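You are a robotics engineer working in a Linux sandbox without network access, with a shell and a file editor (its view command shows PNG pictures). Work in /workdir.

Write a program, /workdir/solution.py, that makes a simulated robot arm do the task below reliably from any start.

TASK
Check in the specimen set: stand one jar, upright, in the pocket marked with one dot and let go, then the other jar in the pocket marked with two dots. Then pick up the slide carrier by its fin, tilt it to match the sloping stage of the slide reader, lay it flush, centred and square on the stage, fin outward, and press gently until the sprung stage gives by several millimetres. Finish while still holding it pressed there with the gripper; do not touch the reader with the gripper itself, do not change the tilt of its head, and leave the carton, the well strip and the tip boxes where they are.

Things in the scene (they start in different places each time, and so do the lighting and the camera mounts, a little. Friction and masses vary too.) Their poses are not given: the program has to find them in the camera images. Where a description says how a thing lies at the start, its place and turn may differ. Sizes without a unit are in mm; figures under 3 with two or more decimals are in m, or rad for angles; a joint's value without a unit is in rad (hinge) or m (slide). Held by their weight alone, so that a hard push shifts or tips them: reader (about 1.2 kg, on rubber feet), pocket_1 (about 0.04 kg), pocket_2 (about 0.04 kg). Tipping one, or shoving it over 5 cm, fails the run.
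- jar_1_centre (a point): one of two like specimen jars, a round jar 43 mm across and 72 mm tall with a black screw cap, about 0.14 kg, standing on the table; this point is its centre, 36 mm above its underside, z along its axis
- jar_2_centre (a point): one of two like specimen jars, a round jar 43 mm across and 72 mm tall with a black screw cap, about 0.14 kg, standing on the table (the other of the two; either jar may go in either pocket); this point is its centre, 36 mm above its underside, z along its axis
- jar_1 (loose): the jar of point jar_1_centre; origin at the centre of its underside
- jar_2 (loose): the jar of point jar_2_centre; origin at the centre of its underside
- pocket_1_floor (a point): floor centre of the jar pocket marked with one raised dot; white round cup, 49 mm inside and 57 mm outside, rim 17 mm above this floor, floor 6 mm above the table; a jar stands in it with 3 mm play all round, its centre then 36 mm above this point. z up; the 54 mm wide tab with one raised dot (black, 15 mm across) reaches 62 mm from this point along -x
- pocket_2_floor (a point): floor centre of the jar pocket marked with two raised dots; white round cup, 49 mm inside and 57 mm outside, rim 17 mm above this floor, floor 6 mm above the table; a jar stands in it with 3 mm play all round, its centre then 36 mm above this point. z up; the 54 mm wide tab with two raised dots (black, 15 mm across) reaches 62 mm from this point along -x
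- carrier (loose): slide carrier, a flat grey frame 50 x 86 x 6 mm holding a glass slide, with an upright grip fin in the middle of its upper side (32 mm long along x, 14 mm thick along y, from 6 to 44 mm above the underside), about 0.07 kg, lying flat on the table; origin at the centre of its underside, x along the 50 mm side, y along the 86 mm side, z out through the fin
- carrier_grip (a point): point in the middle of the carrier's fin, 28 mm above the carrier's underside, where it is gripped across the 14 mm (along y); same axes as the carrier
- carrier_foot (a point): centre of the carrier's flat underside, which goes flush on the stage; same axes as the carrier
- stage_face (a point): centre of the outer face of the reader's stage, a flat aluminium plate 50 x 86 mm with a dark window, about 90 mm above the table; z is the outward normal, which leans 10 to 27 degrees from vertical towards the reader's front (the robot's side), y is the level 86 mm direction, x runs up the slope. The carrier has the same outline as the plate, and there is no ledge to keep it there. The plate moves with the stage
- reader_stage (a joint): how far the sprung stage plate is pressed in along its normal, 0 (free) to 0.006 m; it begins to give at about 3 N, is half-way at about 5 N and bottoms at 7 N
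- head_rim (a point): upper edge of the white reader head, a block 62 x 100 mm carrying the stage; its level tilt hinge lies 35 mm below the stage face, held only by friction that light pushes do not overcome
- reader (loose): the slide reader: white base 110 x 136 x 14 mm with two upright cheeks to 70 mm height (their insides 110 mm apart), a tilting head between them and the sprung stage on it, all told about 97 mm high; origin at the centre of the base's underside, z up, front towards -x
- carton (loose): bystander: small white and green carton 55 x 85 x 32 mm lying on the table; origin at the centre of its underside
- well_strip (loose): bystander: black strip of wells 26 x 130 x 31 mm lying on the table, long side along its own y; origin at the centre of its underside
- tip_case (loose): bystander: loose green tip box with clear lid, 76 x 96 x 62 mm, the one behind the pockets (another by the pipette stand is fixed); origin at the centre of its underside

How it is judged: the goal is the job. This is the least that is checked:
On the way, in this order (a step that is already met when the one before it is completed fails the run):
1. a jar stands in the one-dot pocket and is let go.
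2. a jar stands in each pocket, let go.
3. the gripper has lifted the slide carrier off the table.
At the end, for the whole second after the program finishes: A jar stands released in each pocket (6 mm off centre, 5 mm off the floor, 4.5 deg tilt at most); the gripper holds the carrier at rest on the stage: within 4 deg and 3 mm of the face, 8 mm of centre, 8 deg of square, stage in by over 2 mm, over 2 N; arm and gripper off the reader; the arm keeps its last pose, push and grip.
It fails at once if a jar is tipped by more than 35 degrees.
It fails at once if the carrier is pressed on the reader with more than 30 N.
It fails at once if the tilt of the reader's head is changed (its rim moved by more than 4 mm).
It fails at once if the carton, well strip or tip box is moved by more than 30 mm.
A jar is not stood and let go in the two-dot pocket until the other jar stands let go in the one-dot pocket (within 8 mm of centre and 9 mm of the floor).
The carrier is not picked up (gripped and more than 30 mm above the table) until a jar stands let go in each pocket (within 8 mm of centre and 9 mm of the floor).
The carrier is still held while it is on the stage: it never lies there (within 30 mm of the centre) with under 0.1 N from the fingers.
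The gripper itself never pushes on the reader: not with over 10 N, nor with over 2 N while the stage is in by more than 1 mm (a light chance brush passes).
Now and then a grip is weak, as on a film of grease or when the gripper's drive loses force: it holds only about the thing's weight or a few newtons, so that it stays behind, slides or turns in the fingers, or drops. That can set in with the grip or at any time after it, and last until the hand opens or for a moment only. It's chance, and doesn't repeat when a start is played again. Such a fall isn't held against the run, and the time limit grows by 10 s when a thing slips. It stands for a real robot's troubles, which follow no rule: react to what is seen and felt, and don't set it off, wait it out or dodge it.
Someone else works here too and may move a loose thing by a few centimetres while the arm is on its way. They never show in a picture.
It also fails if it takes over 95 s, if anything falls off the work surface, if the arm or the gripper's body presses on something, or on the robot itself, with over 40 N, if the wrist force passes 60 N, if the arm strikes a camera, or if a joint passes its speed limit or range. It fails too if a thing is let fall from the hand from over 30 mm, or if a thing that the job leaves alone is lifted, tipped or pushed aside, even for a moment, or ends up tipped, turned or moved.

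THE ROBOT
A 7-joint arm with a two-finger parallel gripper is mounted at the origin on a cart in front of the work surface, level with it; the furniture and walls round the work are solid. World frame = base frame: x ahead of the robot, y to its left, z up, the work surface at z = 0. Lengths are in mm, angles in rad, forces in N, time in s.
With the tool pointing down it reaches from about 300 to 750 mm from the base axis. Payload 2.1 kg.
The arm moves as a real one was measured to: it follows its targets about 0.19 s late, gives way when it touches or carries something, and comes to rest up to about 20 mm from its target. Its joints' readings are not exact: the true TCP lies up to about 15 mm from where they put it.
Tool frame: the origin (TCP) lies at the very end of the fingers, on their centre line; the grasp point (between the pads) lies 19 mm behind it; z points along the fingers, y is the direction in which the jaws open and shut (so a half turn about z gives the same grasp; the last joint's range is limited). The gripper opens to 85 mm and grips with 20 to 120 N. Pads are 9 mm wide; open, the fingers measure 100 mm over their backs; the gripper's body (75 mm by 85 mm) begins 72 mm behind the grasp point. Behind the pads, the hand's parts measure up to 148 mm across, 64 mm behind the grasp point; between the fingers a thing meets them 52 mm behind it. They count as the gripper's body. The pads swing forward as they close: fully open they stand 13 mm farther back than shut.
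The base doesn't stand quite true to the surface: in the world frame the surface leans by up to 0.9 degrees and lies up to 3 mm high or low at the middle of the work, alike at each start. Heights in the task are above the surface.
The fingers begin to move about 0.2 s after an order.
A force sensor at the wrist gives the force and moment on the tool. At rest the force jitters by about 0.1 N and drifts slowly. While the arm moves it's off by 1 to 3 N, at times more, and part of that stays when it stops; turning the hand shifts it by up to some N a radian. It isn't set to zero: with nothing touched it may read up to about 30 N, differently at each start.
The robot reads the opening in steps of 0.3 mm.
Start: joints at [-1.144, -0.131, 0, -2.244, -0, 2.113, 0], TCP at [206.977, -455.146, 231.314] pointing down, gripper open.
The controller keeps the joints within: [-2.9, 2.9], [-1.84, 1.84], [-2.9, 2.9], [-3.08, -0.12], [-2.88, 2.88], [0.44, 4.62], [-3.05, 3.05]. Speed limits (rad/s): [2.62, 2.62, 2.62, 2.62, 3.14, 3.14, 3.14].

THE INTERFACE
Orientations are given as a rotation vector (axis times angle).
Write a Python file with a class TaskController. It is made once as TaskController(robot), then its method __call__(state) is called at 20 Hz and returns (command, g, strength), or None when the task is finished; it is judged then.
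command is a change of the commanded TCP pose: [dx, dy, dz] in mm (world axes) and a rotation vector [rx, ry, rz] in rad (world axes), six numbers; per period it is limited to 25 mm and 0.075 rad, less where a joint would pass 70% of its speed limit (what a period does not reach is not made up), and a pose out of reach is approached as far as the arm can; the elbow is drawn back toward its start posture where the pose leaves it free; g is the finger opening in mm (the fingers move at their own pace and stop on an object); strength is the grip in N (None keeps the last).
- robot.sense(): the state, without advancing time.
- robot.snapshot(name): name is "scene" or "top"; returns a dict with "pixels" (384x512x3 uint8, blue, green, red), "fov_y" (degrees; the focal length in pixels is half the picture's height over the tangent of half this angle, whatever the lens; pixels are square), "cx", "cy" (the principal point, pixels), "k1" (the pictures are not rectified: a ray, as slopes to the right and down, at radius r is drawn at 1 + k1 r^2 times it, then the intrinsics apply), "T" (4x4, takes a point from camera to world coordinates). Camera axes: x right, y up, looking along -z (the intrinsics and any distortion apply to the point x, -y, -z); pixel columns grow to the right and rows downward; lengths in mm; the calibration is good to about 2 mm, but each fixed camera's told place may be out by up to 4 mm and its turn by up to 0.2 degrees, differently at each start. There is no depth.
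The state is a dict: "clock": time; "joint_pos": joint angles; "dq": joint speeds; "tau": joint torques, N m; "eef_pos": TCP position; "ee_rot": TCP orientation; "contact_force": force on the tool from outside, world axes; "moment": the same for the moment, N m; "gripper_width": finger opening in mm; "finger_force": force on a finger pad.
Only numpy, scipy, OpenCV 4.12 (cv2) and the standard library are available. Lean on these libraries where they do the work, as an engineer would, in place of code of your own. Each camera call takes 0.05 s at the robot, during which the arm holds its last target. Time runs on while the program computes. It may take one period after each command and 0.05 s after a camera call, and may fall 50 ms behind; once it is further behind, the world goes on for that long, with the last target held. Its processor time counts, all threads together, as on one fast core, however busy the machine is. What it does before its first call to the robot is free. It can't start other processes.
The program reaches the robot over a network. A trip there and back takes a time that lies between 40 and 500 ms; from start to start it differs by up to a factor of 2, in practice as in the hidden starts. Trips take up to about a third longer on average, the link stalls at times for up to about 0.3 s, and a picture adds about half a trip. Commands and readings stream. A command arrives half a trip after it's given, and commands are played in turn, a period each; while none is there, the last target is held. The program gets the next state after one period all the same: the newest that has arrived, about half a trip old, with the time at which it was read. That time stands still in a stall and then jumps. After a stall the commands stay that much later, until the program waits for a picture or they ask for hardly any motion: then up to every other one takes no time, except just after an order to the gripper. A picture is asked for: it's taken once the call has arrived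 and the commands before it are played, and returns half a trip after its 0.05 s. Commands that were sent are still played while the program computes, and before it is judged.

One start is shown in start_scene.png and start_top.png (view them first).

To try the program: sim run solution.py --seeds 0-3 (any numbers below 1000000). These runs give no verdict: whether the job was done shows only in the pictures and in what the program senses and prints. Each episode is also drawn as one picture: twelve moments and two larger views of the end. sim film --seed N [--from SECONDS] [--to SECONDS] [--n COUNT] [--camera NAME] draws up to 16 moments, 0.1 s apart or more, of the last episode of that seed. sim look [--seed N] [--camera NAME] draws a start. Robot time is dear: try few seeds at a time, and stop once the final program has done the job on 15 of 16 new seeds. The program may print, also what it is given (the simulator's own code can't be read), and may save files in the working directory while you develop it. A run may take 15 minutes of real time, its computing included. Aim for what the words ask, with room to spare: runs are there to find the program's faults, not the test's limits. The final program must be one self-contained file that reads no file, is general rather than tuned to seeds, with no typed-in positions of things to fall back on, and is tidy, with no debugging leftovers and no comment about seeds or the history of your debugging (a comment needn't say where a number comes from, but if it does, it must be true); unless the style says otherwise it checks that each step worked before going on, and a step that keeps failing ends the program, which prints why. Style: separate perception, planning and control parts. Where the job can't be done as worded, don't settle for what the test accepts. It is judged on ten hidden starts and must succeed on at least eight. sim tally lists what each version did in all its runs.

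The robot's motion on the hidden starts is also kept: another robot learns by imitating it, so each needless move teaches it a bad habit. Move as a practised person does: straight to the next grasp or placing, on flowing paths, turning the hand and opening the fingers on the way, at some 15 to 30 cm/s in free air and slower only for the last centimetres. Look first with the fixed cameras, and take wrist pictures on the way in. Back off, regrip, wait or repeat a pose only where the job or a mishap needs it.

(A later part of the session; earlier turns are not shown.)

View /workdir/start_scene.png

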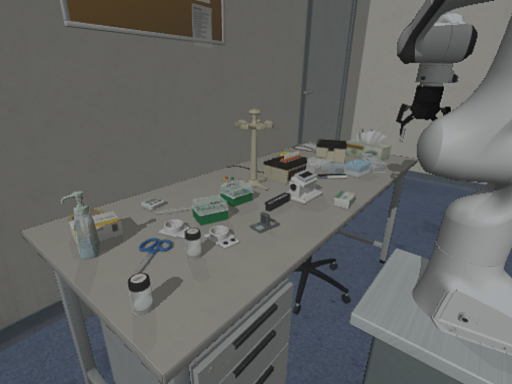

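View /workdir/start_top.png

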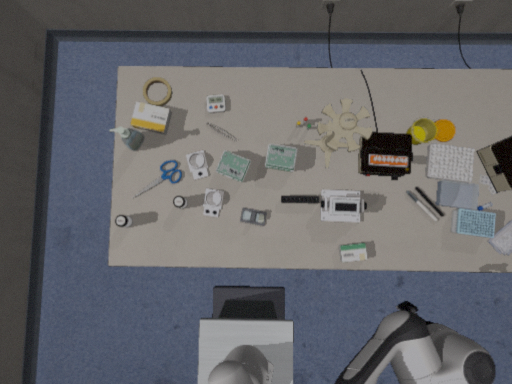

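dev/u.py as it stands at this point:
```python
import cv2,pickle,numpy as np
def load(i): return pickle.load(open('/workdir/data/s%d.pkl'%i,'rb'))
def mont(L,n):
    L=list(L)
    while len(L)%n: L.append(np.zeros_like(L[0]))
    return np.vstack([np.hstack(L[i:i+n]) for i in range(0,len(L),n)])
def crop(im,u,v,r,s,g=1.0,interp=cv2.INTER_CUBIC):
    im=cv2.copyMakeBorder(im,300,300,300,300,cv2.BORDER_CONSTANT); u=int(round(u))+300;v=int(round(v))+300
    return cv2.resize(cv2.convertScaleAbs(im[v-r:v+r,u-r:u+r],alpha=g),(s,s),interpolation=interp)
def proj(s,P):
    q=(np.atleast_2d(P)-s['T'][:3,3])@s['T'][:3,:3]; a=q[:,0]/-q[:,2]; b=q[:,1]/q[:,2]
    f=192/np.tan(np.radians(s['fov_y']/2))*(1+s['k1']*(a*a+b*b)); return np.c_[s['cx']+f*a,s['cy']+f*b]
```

```bash
cd /workdir/dev; cat > eng.py <<'E'
import cv2, numpy as np
from scipy.spatial.transform import Rotation
cv2.setNumThreads(1)
SUPER=4
class View:
    def __init__(s,shot,blur):
        s.pixels=shot['pixels'].astype(np.float32); s.grey=s.pixels.mean(2)
        T=np.array(shot['T']); s.R=T[:3,:3]; s.eye=T[:3,3]
        s.f=192/np.tan(np.radians(shot['fov_y'])/2); s.c=np.array([shot['cx'],shot['cy']]); s.k1=shot['k1']; s.blur=blur
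        s.clear=np.ones(s.grey.shape,np.uint8)
    def project(s,P):
        q=(P-s.eye)@s.R; a=q[...,:2]/q[...,2:]*(-1,1)
        return s.c+s.f*a*(1+s.k1*(a*a).sum(-1,keepdims=True))
    def ground(s,uv,z):
        a=(np.asarray(uv)-s.c)/s.f; a=a/(1+s.k1*a@a); d=s.R@(a[0],-a[1],-1)
        return s.eye+d*(z-s.eye[2])/d[2]
    def window(s,parts,m):
        uv=s.project(np.vstack([p[1] for p in parts]))
        lo=np.clip(np.floor(uv.min(0))-m,0,(508,380)).astype(int); hi=np.clip(np.ceil(uv.max(0))+m+1,lo+2,(512,384)).astype(int)
        return np.s_[lo[1]:hi[1],lo[0]:hi[0]]
    def cover(s,parts,win,K):
        h,w=win[0].stop-win[0].start,win[1].stop-win[1].start
        lab=np.zeros((h*SUPER,w*SUPER),np.uint8)
        uv=s.project(np.vstack([q for p in parts for q in p[1:]]))
        uv=np.rint(((uv-(win[1].start,win[0].start)+.5)*SUPER-.5)*16).astype(np.int32); i=0
        for p in parts:
            n=len(p[1]); hull=cv2.convexHull(uv[i:i+n]); i+=n
            if len(p)>2:
                n=len(p[2]); a,hull=cv2.intersectConvexConvex(hull,cv2.convexHull(uv[i:i+n])); i+=n
                if a<=0: continue
                hull=hull.astype(np.int32)
            cv2.fillConvexPoly(lab,hull,p[0]+1,cv2.LINE_8,4)
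        C=cv2.merge([cv2.resize(cv2.compare(lab,k+1,cv2.CMP_EQ),(w,h),interpolation=cv2.INTER_AREA) for k in range(K)])
        return cv2.GaussianBlur(C.astype(np.float32)/255,(5,5),s.blur).reshape(h,w,K)
def explain(v,win,C,scale=14):
    img=v.pixels[win]; a=C.sum(2); clear=v.clear[win]
    out=((a<.03)*clear).astype(np.float32)+1e-6
    bg=cv2.GaussianBlur(img*out[...,None],(0,0),1.6)/cv2.GaussianBlur(out,(0,0),1.6)[...,None]
    use=(a>.004)&(clear>0); A=C[use]; y=img[use]-(1-a[use,None])*bg[use]; w=np.ones(len(A),np.float32)
    for _ in range(3):
        Aw=A*w[:,None]; col=np.linalg.solve(Aw.T@A+.05*np.eye(A.shape[1]),Aw.T@y+.05*100); r=y-A@col
        w=1/(1+(r*r).mean(1)/scale**2)
    return use,bg,col,r,w
def normal(v,model,x,steps,K):
    win=v.window(model(x),6); C=v.cover(model(x),win,K); use,bg,col,r,w=explain(v,win,C); J=[]
    for i in np.flatnonzero(steps):
        d=np.zeros(len(x)); d[i]=steps[i]
        D=(v.cover(model(x+d),win,K)-v.cover(model(x-d),win,K))[use]/2
        J.append((D@col-D.sum(1,keepdims=True)*bg[use]).ravel())
    J=np.array(J); Jw=J*np.repeat(w,3)
    return Jw@J.T/600,Jw@r.ravel()/600,np.log(1/w).mean()
def fit(views,model,x,steps,K,n=10):
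    x=np.array(x,float); steps=np.array(steps,float); idx=np.flatnonzero(steps)
    for _ in range(n):
        N=[normal(v,model,x,steps,K) for v in views]; H=sum(a[0] for a in N); g=sum(a[1] for a in N)
        d=1.3*np.linalg.solve(H+.02*np.eye(len(idx)),g); x[idx]+=d*steps[idx]
        if d@H@d<.05: break
    return x,[a[2] for a in N]
def match(v,parts,greys,reach):
    win=v.window(parts,3); C=v.cover(parts,win,len(greys)); t=(1+C@(np.float32(greys)-1))
    m=cv2.dilate((C.sum(2)>.3).astype(np.uint8),np.ones((5,5),np.uint8))
    y0,x0=max(win[0].start-reach,0),max(win[1].start-reach,0)
    sc=cv2.matchTemplate(v.grey[y0:win[0].stop+reach,x0:win[1].stop+reach],t,cv2.TM_CCOEFF_NORMED,mask=m)
    return np.nan_to_num(sc,posinf=0,neginf=0),np.array([x0-win[1].start,y0-win[0].start])
def show(v,parts,K,size=320,g=1.3):
    win=v.window(parts,6); C=v.cover(parts,win,K); use,bg,col,r,w=explain(v,win,C)
    img=v.pixels[win]; p=img.copy(); p[use]-=r; o=[]
    for a in(img*g,p*g,128+2*(img-p)):
        n=max(a.shape[:2]); b=np.zeros((n,n,3),np.uint8); b[:a.shape[0],:a.shape[1]]=np.clip(a,0,255); o.append(cv2.resize(b,(size,size),interpolation=cv2.INTER_CUBIC))
    return np.hstack(o)
E
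cat > mod.py <<'E'
from eng import *
_a=np.linspace(0,2*np.pi,24,endpoint=False); CIR=np.c_[np.cos(_a),np.sin(_a),0*_a]
def box(xs,ys,zs): return np.array([(x,y,z) for x in xs for y in ys for z in zs],float)
def pm(a): return(-a,a)
def rings(r,zs,x=0,y=0): return np.vstack([CIR*r+(x,y,z) for z in zs])
def place(parts,x):
    c,s=np.cos(x[3]),np.sin(x[3]); R=np.array([[c,s,0],[-s,c,0],[0,0,1]])
    return[(p[0],*[q@R+x[:3] for q in p[1:]]) for p in parts]
JD=dict(r=21.5,z0=56,rl=16.5,rb=21)
def jar(x,D=JD):
    return place([(0,rings(D['rb'],(0,D['z0']))),(1,rings(D['r'],(D['z0'],72))),(2,rings(D['r'],(72,))),(3,rings(D['rl'],(72,)))],x)
PD=dict(xb=31,xf=31,yb=31,zb=5,zt=5,dx=46,dy=13,dz=7,dr=7.5,ro=28.5,ri=24.5,zr=23,xt=62,yt=27)
def pocket(x,n,D=PD):
    g=D.get; P=[(0,box((-g('xt'),0),pm(g('yt')),(0,g('zt')))),(0,box((-g('xf'),g('xb')),pm(g('yb')),(0,g('zb')))),(1,box((-g('xt'),0),pm(g('yt')),(g('zt'),))),(1,box((-g('xf'),g('xb')),pm(g('yb')),(g('zb'),)))]
    P+=[(2,rings(g('dr'),(g('zt'),g('dz')),-g('dx'),y)) for y in((0,) if n==1 else pm(g('dy')))]
    P+=[(3,rings(g('ro'),(g('zb'),g('zr')))),(1,rings(g('ro'),(g('zr'),))),(4,rings(g('ri'),(g('zr'),))),(5,rings(g('ri'),(g('zr'),)),rings(g('ri'),(6,)))]
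    return place(P,x)
CD=dict(wx=14,y0=12,y1=37,l0=19,l1=36,lx=12,hx=25,hy=43,fx=16,fy=7,fz=44)
def carrier(x,D=CD):
    g=D.get
    return place([(0,box(pm(g('hx')),pm(g('hy')),(0,6))),(1,box(pm(g('hx')),pm(g('hy')),(6,))),(2,box(pm(g('wx')),(g('y0'),g('y1')),(6,))),(2,box(pm(g('wx')),(-g('y0'),-g('y1')),(6,))),
      (3,box(pm(g('lx')),(g('l0'),g('l1')),(6,))),(4,box(pm(g('lx')),(-g('l0'),-g('l1')),(6,))),(5,box(pm(g('fx')),pm(g('fy')),(6,g('fz')))),(6,box(pm(g('fx')),pm(g('fy')),(g('fz'),)))],x)
RD=dict(bz=14,cx=23,cy=65,cz=70,kr=12,ky=76,kz=57,hz=57,h0=-20,h1=24,s0=31,wx=14,wy=35,gx=22,gy=40,px=22,py=46,bx=55,by=68,hx=31,hy=50,sx=25,sy=43,ox=0)
def reader(x,D=RD):
    g=D.get; c,s=np.cos(x[4]),np.sin(x[4]); R=np.array([[c,0,s],[0,1,0],[-s,0,c]]); H=lambda *a:box(*a)@R+(0,0,g('hz'))
    knob=lambda k:(2,rings(g('kr'),(k*g('cy'),k*g('ky')),0,g('kz'))[:,[0,2,1]])
    cheek=lambda k:[(0,box(pm(g('cx')),(k*55,k*g('cy')),(g('bz'),g('cz')))),(1,box(pm(g('cx')),(k*55,k*g('cy')),(g('cz'),)))]
    bx=(g('ox')-g('bx'),g('ox')+g('bx'))
    P=[(0,box(bx,pm(g('by')),(0,g('bz')))),(1,box(bx,pm(g('by')),(g('bz'),))),knob(-1),*cheek(-1),(3,box(pm(g('px')),pm(g('py')),(g('bz'),40))),
       (3,H(pm(g('hx')),pm(g('hy')),(g('h0'),g('h1')))),(4,H(pm(g('hx')),pm(g('hy')),(g('h1'),))),*cheek(1),knob(1),(5,H(pm(g('gx')),pm(g('gy')),(g('h1'),g('s0')))),
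       (5,H(pm(g('sx')),pm(g('sy')),(g('s0'),35))),(6,H(pm(g('sx')),pm(g('sy')),(35,))),(7,H(pm(g('wx')),pm(g('wy')),(35,)))]
    return place(P,x)
KINDS=dict(jar=(jar,JD,[1,.15,.25,1.2],[0],72),p1=(lambda x,D=PD:pocket(x,1,D),PD,[.75,1.25,.25,.75,.75,1.25],np.radians(np.arange(-30,31,10)),6),
 p2=(lambda x,D=PD:pocket(x,2,D),PD,[.75,1.25,.25,.75,.75,1.25],np.radians(np.arange(-30,31,10)),6),
 car=(carrier,CD,[.45,.72,.95,1.1,1.1,.45,.72],np.radians(np.arange(-90,90,10)),6),rd=(reader,RD,[.75,1.25,.2,.75,1.2,.6,1.15,.25],np.radians(np.arange(-36,37,6)),80))
E
cat > det.py <<'E'
from mod import *; from u import *; import time
out={};ims=[]
for i in range(20):
    d=load(i); T,S=View(d['top'],.7),View(d['scene'],.5); t0=time.time()
    for name,(m,D,greys,yaws,z) in KINDS.items():
        c=[]
        for yaw in yaws:
            x=np.array([480,{'jar':300,'rd':-200}.get(name,50),0,yaw,.3]); sc,o=match(T,m(x),greys,150)
            for k in range(6):
                _,s,_,l=cv2.minMaxLoc(sc); cv2.circle(sc,l,8,0,-1)
                p=T.ground(T.project(np.r_[x[:2],z])+o+l,z)
                if 280<p[0]<760 and abs(p[1])<520: c.append((s,np.r_[p[:2],0,yaw,.3]))
        c.sort(key=lambda a:-a[0]); k=[]
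        for s,x in c:
            if all(np.hypot(*(x-y)[:2])>40 for _,y in k): k.append((s,x))
        n=2 if name=='jar' else 1
        for j,(s,x) in enumerate(k[:n]):
            st=np.array([1,1,0,.03*(name!='jar'),.04*(name=='rd')])
            xt,ct=fit([T],m,x,st,len(greys)); sc,o=match(S,m(xt),greys,6); _,s2,_,l=cv2.minMaxLoc(sc)
            xs=xt.copy(); xs[:2]=S.ground(S.project(np.r_[xt[:2],z])+o+l,z)[:2]; xs,cs=fit([S],m,xs,st,len(greys))
            out[i,name,j]=(xt,xs)
            print(i,name,'ncc %.2f next %.2f scene %.2f'%(s,k[n][0] if len(k)>n else 0,s2),xt[:2].round(0),(xs-xt)[:2].round(1),np.degrees([xt[3],xs[3],xt[4],xs[4]]).round(1),np.round(ct+cs,2))
pickle.dump(out,open('det.pkl','wb')); print(time.time()-t0)
for i,name in[(3,'rd'),(10,'rd'),(9,'p1'),(14,'car'),(5,'jar')]:
    d=load(i); m,D,greys,*_=KINDS[name]
    ims+=[show(View(d[n],b),m(x),len(greys)) for n,b,x in zip(('top','scene'),(.7,.5),out[i,name,0])]
cv2.imwrite('/tmp/a.png',mont(ims,2))
E
export OMP_NUM_THREADS=1; python3 det.py
```

View /tmp/a.png

```text
0 jar ncc 0.72 next 0.59 scene 0.79 [502. 354.] [-3.6 -1.2] [ 0.   0.  17.2 17.2] [0.8 0.7]
0 jar ncc 0.67 next 0.59 scene 0.81 [480. 273.] [-3.5 -2.6] [ 0.   0.  17.2 17.2] [0.73 0.69]
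0 p1 ncc 0.77 next 0.59 scene 0.85 [635.  49.] [-8.3 -0.1] [11.1 12.5 17.2 17.2] [0.26 0.27]
0 p2 ncc 0.79 next 0.55 scene 0.85 [518. 158.] [-5.9 -2. ] [-2.7 -0.3 17.2 17.2] [0.27 0.33]
0 car ncc 0.83 next 0.56 scene 0.94 [437.  34.] [-6.5 -3.4] [31.6 31.4 17.2 17.2] [0.15 0.24]
0 rd ncc 0.89 next 0.69 scene 0.79 [ 490. -285.] [-10.5   2.9] [12.9 12.8 15.8 12.9] [0.38 0.53]
1 jar ncc 0.83 next 0.61 scene 0.73 [366. 363.] [ 6.9 -6.6] [ 0.   0.  17.2 17.2] [0.66 0.96]
1 jar ncc 0.79 next 0.61 scene 0.76 [499. 269.] [ 4.9 -4.8] [ 0.   0.  17.2 17.2] [0.59 0.81]
1 p1 ncc 0.68 next 0.60 scene 0.64 [501. -43.] [1.6 0.8] [ 7.9 10.5 17.2 17.2] [0.33 0.26]
1 p2 ncc 0.80 next 0.58 scene 0.44 [580. 177.] [ 2.  -1.3] [-6.8 -4.2 17.2 17.2] [0.3  0.75]
1 car ncc 0.89 next 0.58 scene 0.87 [432. 117.] [ 3.4 -2.4] [-27.  -26.6  17.2  17.2] [0.12 0.48]
1 rd ncc 0.80 next 0.69 scene 0.66 [ 461. -317.] [-1.4  6.6] [-1.6 -1.2 19.5 16.2] [0.57 0.67]
2 jar ncc 0.59 next 0.54 scene 0.81 [438. 268.] [-4.7  4.8] [ 0.   0.  17.2 17.2] [0.67 0.78]
2 jar ncc 0.57 next 0.54 scene 0.81 [532. 263.] [-5.2  5.4] [ 0.   0.  17.2 17.2] [0.61 0.81]
2 p1 ncc 0.68 next 0.47 scene 0.63 [556. -48.] [-9.9  9.7] [ 9.6 10.7 17.2 17.2] [0.47 0.46]
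2 p2 ncc 0.61 next 0.53 scene 0.69 [578. 116.] [-8.1  8.6] [-1.   2.1 17.2 17.2] [0.5  0.51]
2 car ncc 0.87 next 0.57 scene 0.66 [419. -65.] [-9.5 10.2] [11.8 11.4 17.2 17.2] [0.24 0.44]
2 rd ncc 0.83 next 0.66 scene 0.58 [ 557. -280.] [-14.1  16. ] [ -9.1 -10.   19.4  16.6] [0.5  0.84]
3 jar ncc 0.75 next 0.53 scene 0.78 [389. 310.] [4.3 1.3] [ 0.   0.  17.2 17.2] [0.71 1.  ]
3 jar ncc 0.75 next 0.53 scene 0.80 [501. 304.] [5.5 4.3] [ 0.   0.  17.2 17.2] [0.63 0.93]
3 p1 ncc 0.84 next 0.62 scene 0.83 [493. 219.] [3.7 3.1] [ 9.7 11.6 17.2 17.2] [0.24 0.33]
3 p2 ncc 0.79 next 0.54 scene 0.87 [597.  -8.] [2.6 3.1] [ 1.   2.6 17.2 17.2] [0.29 0.36]
3 car ncc 0.64 next 0.56 scene 0.90 [522. 123.] [2.  2.4] [-89.5 -88.4  17.2  17.2] [0.21 0.45]
3 rd ncc 0.87 next 0.67 scene 0.83 [ 486. -180.] [2.4 3.1] [ 0.3  1.1 11.2 11.7] [0.43 0.53]
4 jar ncc 0.71 next 0.52 scene 0.79 [381. 190.] [ 6.3 -4. ] [ 0.   0.  17.2 17.2] [0.62 0.76]
4 jar ncc 0.68 next 0.52 scene 0.79 [513. 296.] [7.3 0. ] [ 0.   0.  17.2 17.2] [0.54 0.81]
4 p1 ncc 0.68 next 0.50 scene 0.83 [562. 186.] [ 5.5 -0.9] [12.6 14.4 17.2 17.2] [0.13 0.33]
4 p2 ncc 0.78 next 0.52 scene 0.87 [627.  93.] [ 5.5 -0.4] [ 0.9  2.9 17.2 17.2] [0.17 0.29]
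4 car ncc 0.81 next 0.61 scene 0.71 [455.   8.] [ 5.1 -2.3] [-55.6 -54.8  17.2  17.2] [0.22 0.36]
4 rd ncc 0.87 next 0.71 scene 0.67 [ 506. -280.] [ 4.7 -1.5] [-19.7 -19.2  20.3  17.5] [0.41 0.63]
5 jar ncc 0.78 next 0.49 scene 0.61 [449. 287.] [ 5.4 -2.1] [ 0.   0.  17.2 17.2] [0.54 1.22]
5 jar ncc 0.72 next 0.49 scene 0.78 [406. 351.] [ 4.5 -0.4] [ 0.   0.  17.2 17.2] [0.63 1.04]
5 p1 ncc 0.85 next 0.55 scene 0.85 [542.  -4.] [ 7.  -0.2] [-8.6 -6.8 17.2 17.2] [0.12 0.37]
5 p2 ncc 0.83 next 0.60 scene 0.82 [535. 143.] [5.9 1.2] [-1.1  2.1 17.2 17.2] [0.16 0.38]
5 car ncc 0.71 next 0.60 scene 0.92 [ 449. -115.] [ 6.2 -3.2] [ 9.7 10.6 17.2 17.2] [0.21 0.47]
5 rd ncc 0.85 next 0.68 scene 0.62 [ 549. -318.] [6.1 1.2] [-1.9 -1.2 18.  16.4] [0.44 0.78]
6 jar ncc 0.72 next 0.53 scene 0.80 [554. 264.] [9.2 0.3] [ 0.   0.  17.2 17.2] [0.46 0.76]
6 jar ncc 0.67 next 0.53 scene 0.73 [398. 427.] [8.1 0.4] [ 0.   0.  17.2 17.2] [0.67 0.98]
6 p1 ncc 0.69 next 0.49 scene 0.56 [572. -20.] [4.  1.3] [ 6.8 10.5 17.2 17.2] [0.16 0.31]
6 p2 ncc 0.72 next 0.53 scene 0.81 [695.  90.] [4.8 1.1] [-10.9  -9.7  17.2  17.2] [0.12 0.29]
6 car ncc 0.79 next 0.63 scene 0.85 [511. 152.] [ 5.1 -0.3] [-45.3 -45.3  17.2  17.2] [0.11 0.31]
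6 rd ncc 0.83 next 0.69 scene 0.66 [ 582. -306.] [0.7 2.6] [-7.6 -7.2 25.2 21.8] [0.33 0.51]
7 jar ncc 0.76 next 0.53 scene 0.75 [385. 253.] [-2.1  0.7] [ 0.   0.  17.2 17.2] [0.54 0.96]
7 jar ncc 0.75 next 0.53 scene 0.71 [428. 422.] [-1.1  1.7] [ 0.   0.  17.2 17.2] [0.63 1.13]
7 p1 ncc 0.82 next 0.62 scene 0.90 [546. 202.] [-5.1  1.9] [-9.9 -8.8 17.2 17.2] [0.14 0.35]
7 p2 ncc 0.90 next 0.57 scene 0.82 [572. -21.] [-6.6  4.2] [ 8.8 11.3 17.2 17.2] [0.16 0.4 ]
7 car ncc 0.87 next 0.62 scene 0.87 [515.  81.] [-5.8  1.5] [-51.5 -50.   17.2  17.2] [0.09 0.46]
7 rd ncc 0.86 next 0.66 scene 0.64 [ 499. -300.] [-7.6  8.8] [15.8 16.1 16.6 18.4] [0.42 0.89]
8 jar ncc 0.72 next 0.53 scene 0.55 [536. 197.] [ 8.  -2.2] [ 0.   0.  17.2 17.2] [0.62 1.16]
8 jar ncc 0.69 next 0.53 scene 0.81 [486. 258.] [ 6.6 -0.9] [ 0.   0.  17.2 17.2] [0.6  0.81]
8 p1 ncc 0.75 next 0.58 scene 0.74 [626.  79.] [ 6.8 -0.4] [ 0.7  2.9 17.2 17.2] [0.19 0.32]
8 p2 ncc 0.86 next 0.53 scene 0.89 [524. -87.] [ 7.3 -2.6] [-4.  -3.  17.2 17.2] [0.2  0.26]
8 car ncc 0.64 next 0.61 scene 0.88 [455. 122.] [ 5.8 -1.2] [-24.2 -24.   17.2  17.2] [0.17 0.34]
8 rd ncc 0.84 next 0.67 scene 0.76 [ 484. -387.] [ 4.4 -1.5] [-2.8 -2.5 22.9 19.6] [0.47 0.51]
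9 jar ncc 0.74 next 0.52 scene 0.74 [378. 439.] [-3.7 -6.9] [ 0.   0.  17.2 17.2] [0.68 1.11]
9 jar ncc 0.70 next 0.52 scene 0.75 [489. 380.] [-5.2 -6.8] [ 0.   0.  17.2 17.2] [0.63 0.99]
9 p1 ncc 0.65 next 0.54 scene 0.83 [560. 198.] [-7.8  1. ] [-5.1 -2.  17.2 17.2] [0.24 0.38]
9 p2 ncc 0.77 next 0.53 scene 0.80 [545. -28.] [-8.5  1.3] [11.6 14.  17.2 17.2] [0.23 0.42]
9 car ncc 0.74 next 0.56 scene 0.95 [453.  67.] [-7.5  1.1] [36.1 37.8 17.2 17.2] [0.21 0.43]
9 rd ncc 0.79 next 0.66 scene 0.73 [ 514. -254.] [-10.    3.7] [ 7.9  8.7 15.6 13.8] [0.69 0.8 ]
10 jar ncc 0.83 next 0.60 scene 0.81 [445. 368.] [ 2.8 -2.8] [ 0.   0.  17.2 17.2] [0.5  0.69]
10 jar ncc 0.80 next 0.60 scene 0.84 [548. 250.] [ 3.6 -2.9] [ 0.   0.  17.2 17.2] [0.43 0.53]
10 p1 ncc 0.87 next 0.63 scene 0.87 [609.  86.] [ 0.3 -0. ] [-9.4 -7.1 17.2 17.2] [0.2 0.2]
10 p2 ncc 0.80 next 0.58 scene 0.81 [545. -36.] [ 0.2 -0.7] [-1.7  1.5 17.2 17.2] [0.3 0.2]
10 car ncc 0.83 next 0.56 scene 0.93 [419. 116.] [ 0.4 -3.3] [18.6 18.7 17.2 17.2] [0.12 0.2 ]
10 rd ncc 0.86 next 0.69 scene 0.79 [ 479. -237.] [-4.2  0.4] [-10.9 -11.3  25.8  21.9] [0.47 0.36]
11 jar ncc 0.67 next 0.57 scene 0.82 [402. 153.] [6.4 0.3] [ 0.   0.  17.2 17.2] [0.54 0.49]
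11 jar ncc 0.63 next 0.57 scene 0.81 [548. 244.] [7.4 1.8] [ 0.   0.  17.2 17.2] [0.63 0.59]
11 p1 ncc 0.50 next 0.49 scene 0.36 [603. 125.] [5.1 5.1] [-0.6  4.6 17.2 17.2] [0.56 0.75]
11 p2 ncc 0.58 next 0.56 scene 0.38 [611. 392.] [-10.5  18.6] [30.8 33.2 17.2 17.2] [0.1 0.1]
11 car ncc 0.84 next 0.53 scene 0.43 [481.  71.] [ 8.5 -5.7] [34.3 35.5 17.2 17.2] [0.18 0.95]
11 rd ncc 0.75 next 0.60 scene 0.27 [ 490. -286.] [ 3.2 -3.3] [ 6.9  9.6 25.2 21.9] [0.63 0.82]
12 jar ncc 0.80 next 0.59 scene 0.79 [523. 363.] [ 2.2 -3.5] [ 0.   0.  17.2 17.2] [0.52 0.96]
12 jar ncc 0.79 next 0.59 scene 0.78 [488. 274.] [ 0.8 -4.4] [ 0.   0.  17.2 17.2] [0.54 0.92]
12 p1 ncc 0.82 next 0.59 scene 0.54 [540. 204.] [-0.6 -3. ] [15.1 17.4 17.2 17.2] [0.15 0.99]
12 p2 ncc 0.84 next 0.59 scene 0.76 [660.  56.] [ 0.5 -2.6] [-8.7 -6.1 17.2 17.2] [0.2  0.31]
12 car ncc 0.79 next 0.57 scene 0.91 [ 475. -115.] [ 0.7 -6.8] [66.5 64.6 17.2 17.2] [0.14 0.52]
12 rd ncc 0.84 next 0.67 scene 0.65 [ 559. -324.] [-0.2 -3.8] [ 5.   5.9 22.9 21.6] [0.5  0.52]
13 jar ncc 0.77 next 0.51 scene 0.81 [420. 301.] [-1.6 -2.3] [ 0.   0.  17.2 17.2] [0.55 0.9 ]
13 jar ncc 0.76 next 0.51 scene 0.79 [447. 429.] [-1.4 -3.6] [ 0.   0.  17.2 17.2] [0.73 1.  ]
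13 p1 ncc 0.78 next 0.62 scene 0.85 [709. 105.] [-3.1  0.2] [15.2 17.6 17.2 17.2] [0.14 0.3 ]
13 p2 ncc 0.80 next 0.55 scene 0.88 [582.  51.] [-2.5 -1.8] [ 3.4  5.5 17.2 17.2] [0.23 0.3 ]
13 car ncc 0.77 next 0.58 scene 0.89 [422. -29.] [-2.2 -3.9] [-14.9 -14.3  17.2  17.2] [0.19 0.45]
13 rd ncc 0.88 next 0.62 scene 0.82 [ 513. -195.] [-5.1 -1.9] [ 1.   1.9 23.9 19.9] [0.43 0.5 ]
14 jar ncc 0.71 next 0.54 scene 0.66 [439. 256.] [ 4.4 -4.6] [ 0.   0.  17.2 17.2] [0.61 0.76]
14 jar ncc 0.70 next 0.54 scene 0.74 [363. 309.] [ 4.3 -8.3] [ 0.   0.  17.2 17.2] [0.84 0.7 ]
14 p1 ncc 0.83 next 0.61 scene 0.79 [657.  48.] [ 2.  -0.5] [ 3.3  5.7 17.2 17.2] [0.23 0.25]
14 p2 ncc 0.79 next 0.59 scene 0.52 [581. -68.] [2.5 0. ] [-5.2 -2.2 17.2 17.2] [0.32 0.33]
14 car ncc 0.81 next 0.61 scene 0.85 [429. 148.] [ 3.  -2.3] [-20.4 -21.2  17.2  17.2] [0.21 0.34]
14 rd ncc 0.76 next 0.66 scene 0.67 [ 446. -198.] [ 1.9 -0.4] [-12.8 -12.3  21.4  23.9] [0.74 0.59]
15 jar ncc 0.78 next 0.53 scene 0.58 [460. 271.] [-0.9 -5. ] [ 0.   0.  17.2 17.2] [0.43 1.23]
15 jar ncc 0.75 next 0.53 scene 0.77 [414. 336.] [ -0.5 -11.1] [ 0.   0.  17.2 17.2] [0.58 0.98]
15 p1 ncc 0.74 next 0.51 scene 0.86 [553.  -1.] [-4.2 -0.8] [ 4.4  5.6 17.2 17.2] [0.13 0.27]
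15 p2 ncc 0.79 next 0.54 scene 0.68 [580. 183.] [-2.9 -2.5] [10.9 12.5 17.2 17.2] [0.14 0.53]
15 car ncc 0.73 next 0.56 scene 0.87 [567.  91.] [-4.  -3.7] [-87.3 -86.1  17.2  17.2] [0.17 0.64]
15 rd ncc 0.83 next 0.67 scene 0.68 [ 565. -348.] [-9.1  7. ] [-3.8 -3.5 24.2 24.3] [0.36 0.66]
16 jar ncc 0.78 next 0.51 scene 0.78 [460. 152.] [4.3 5.8] [ 0.   0.  17.2 17.2] [0.53 0.85]
16 jar ncc 0.74 next 0.51 scene 0.76 [416. 334.] [4.2 6. ] [ 0.   0.  17.2 17.2] [0.62 1.07]
16 p1 ncc 0.78 next 0.54 scene 0.89 [646.  83.] [-0.8  9.4] [-9.8 -8.4 17.2 17.2] [0.18 0.34]
16 p2 ncc 0.77 next 0.58 scene 0.71 [514. 251.] [1.6 6.6] [-7.4 -6.1 17.2 17.2] [0.21 0.58]
16 car ncc 0.77 next 0.60 scene 0.88 [516. -38.] [-1.2 10.5] [-15.1 -14.1  17.2  17.2] [0.21 0.57]
16 rd ncc 0.84 next 0.68 scene 0.75 [ 494. -350.] [-4.1 14.8] [-8.5 -8.2 20.7 18.5] [0.51 0.79]
17 jar ncc 0.72 next 0.63 scene 0.80 [500. 203.] [11.  -0.1] [ 0.   0.  17.2 17.2] [0.52 0.72]
17 jar ncc 0.71 next 0.63 scene 0.77 [434. 307.] [10.8 -1.1] [ 0.   0.  17.2 17.2] [0.6  0.86]
17 p1 ncc 0.73 next 0.50 scene 0.47 [585.  65.] [6.8 2.3] [ 8.7 11.  17.2 17.2] [0.22 0.45]
17 p2 ncc 0.71 next 0.55 scene 0.82 [699. 157.] [5.9 3.7] [-10.   -7.5  17.2  17.2] [0.17 0.36]
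17 car ncc 0.85 next 0.64 scene 0.88 [449. -33.] [6.9 0.3] [81.5 82.1 17.2 17.2] [0.13 0.46]
17 rd ncc 0.78 next 0.66 scene 0.74 [ 477. -329.] [6.  2.2] [-7.5 -7.9 12.8 11. ] [0.52 0.62]
18 jar ncc 0.66 next 0.62 scene 0.77 [427. 380.] [-1.  -8.2] [ 0.   0.  17.2 17.2] [0.84 0.88]
18 jar ncc 0.66 next 0.62 scene 0.79 [397. 267.] [-1.5 -7. ] [ 0.   0.  17.2 17.2] [0.88 0.81]
18 p1 ncc 0.79 next 0.58 scene 0.59 [602. -33.] [-4.3 -1.6] [ 1.4  3.3 17.2 17.2] [0.24 0.37]
18 p2 ncc 0.75 next 0.59 scene 0.83 [549. 293.] [-3.  -3.6] [13.9 15.9 17.2 17.2] [0.25 0.35]
18 car ncc 0.83 next 0.58 scene 0.88 [535.  82.] [-4.5 -3.1] [-47.2 -47.5  17.2  17.2] [0.14 0.33]
18 rd ncc 0.91 next 0.63 scene 0.66 [ 574. -284.] [-8.  3.] [-19.5 -18.6  25.1  24.8] [0.44 0.55]
19 jar ncc 0.81 next 0.63 scene 0.82 [541. 298.] [-0.7 -2. ] [ 0.   0.  17.2 17.2] [0.49 0.82]
19 jar ncc 0.78 next 0.63 scene 0.73 [380. 440.] [-1.  -5.5] [ 0.   0.  17.2 17.2] [0.66 1.07]
19 p1 ncc 0.84 next 0.62 scene 0.90 [536. 176.] [-3.2 -2.8] [-7.7 -5.7 17.2 17.2] [0.17 0.25]
19 p2 ncc 0.84 next 0.56 scene 0.87 [522.  68.] [-2.8 -3.2] [ 3.1  4.9 17.2 17.2] [0.21 0.27]
19 car ncc 0.73 next 0.59 scene 0.90 [ 412. -111.] [-4.9 -3.3] [-13.8 -14.   17.2  17.2] [0.2  0.38]
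19 rd ncc 0.86 next 0.69 scene 0.82 [ 451. -316.] [-3.5 -2.8] [-21.  -20.7  17.4  16.8] [0.47 0.57]
1.7006704807281494
```

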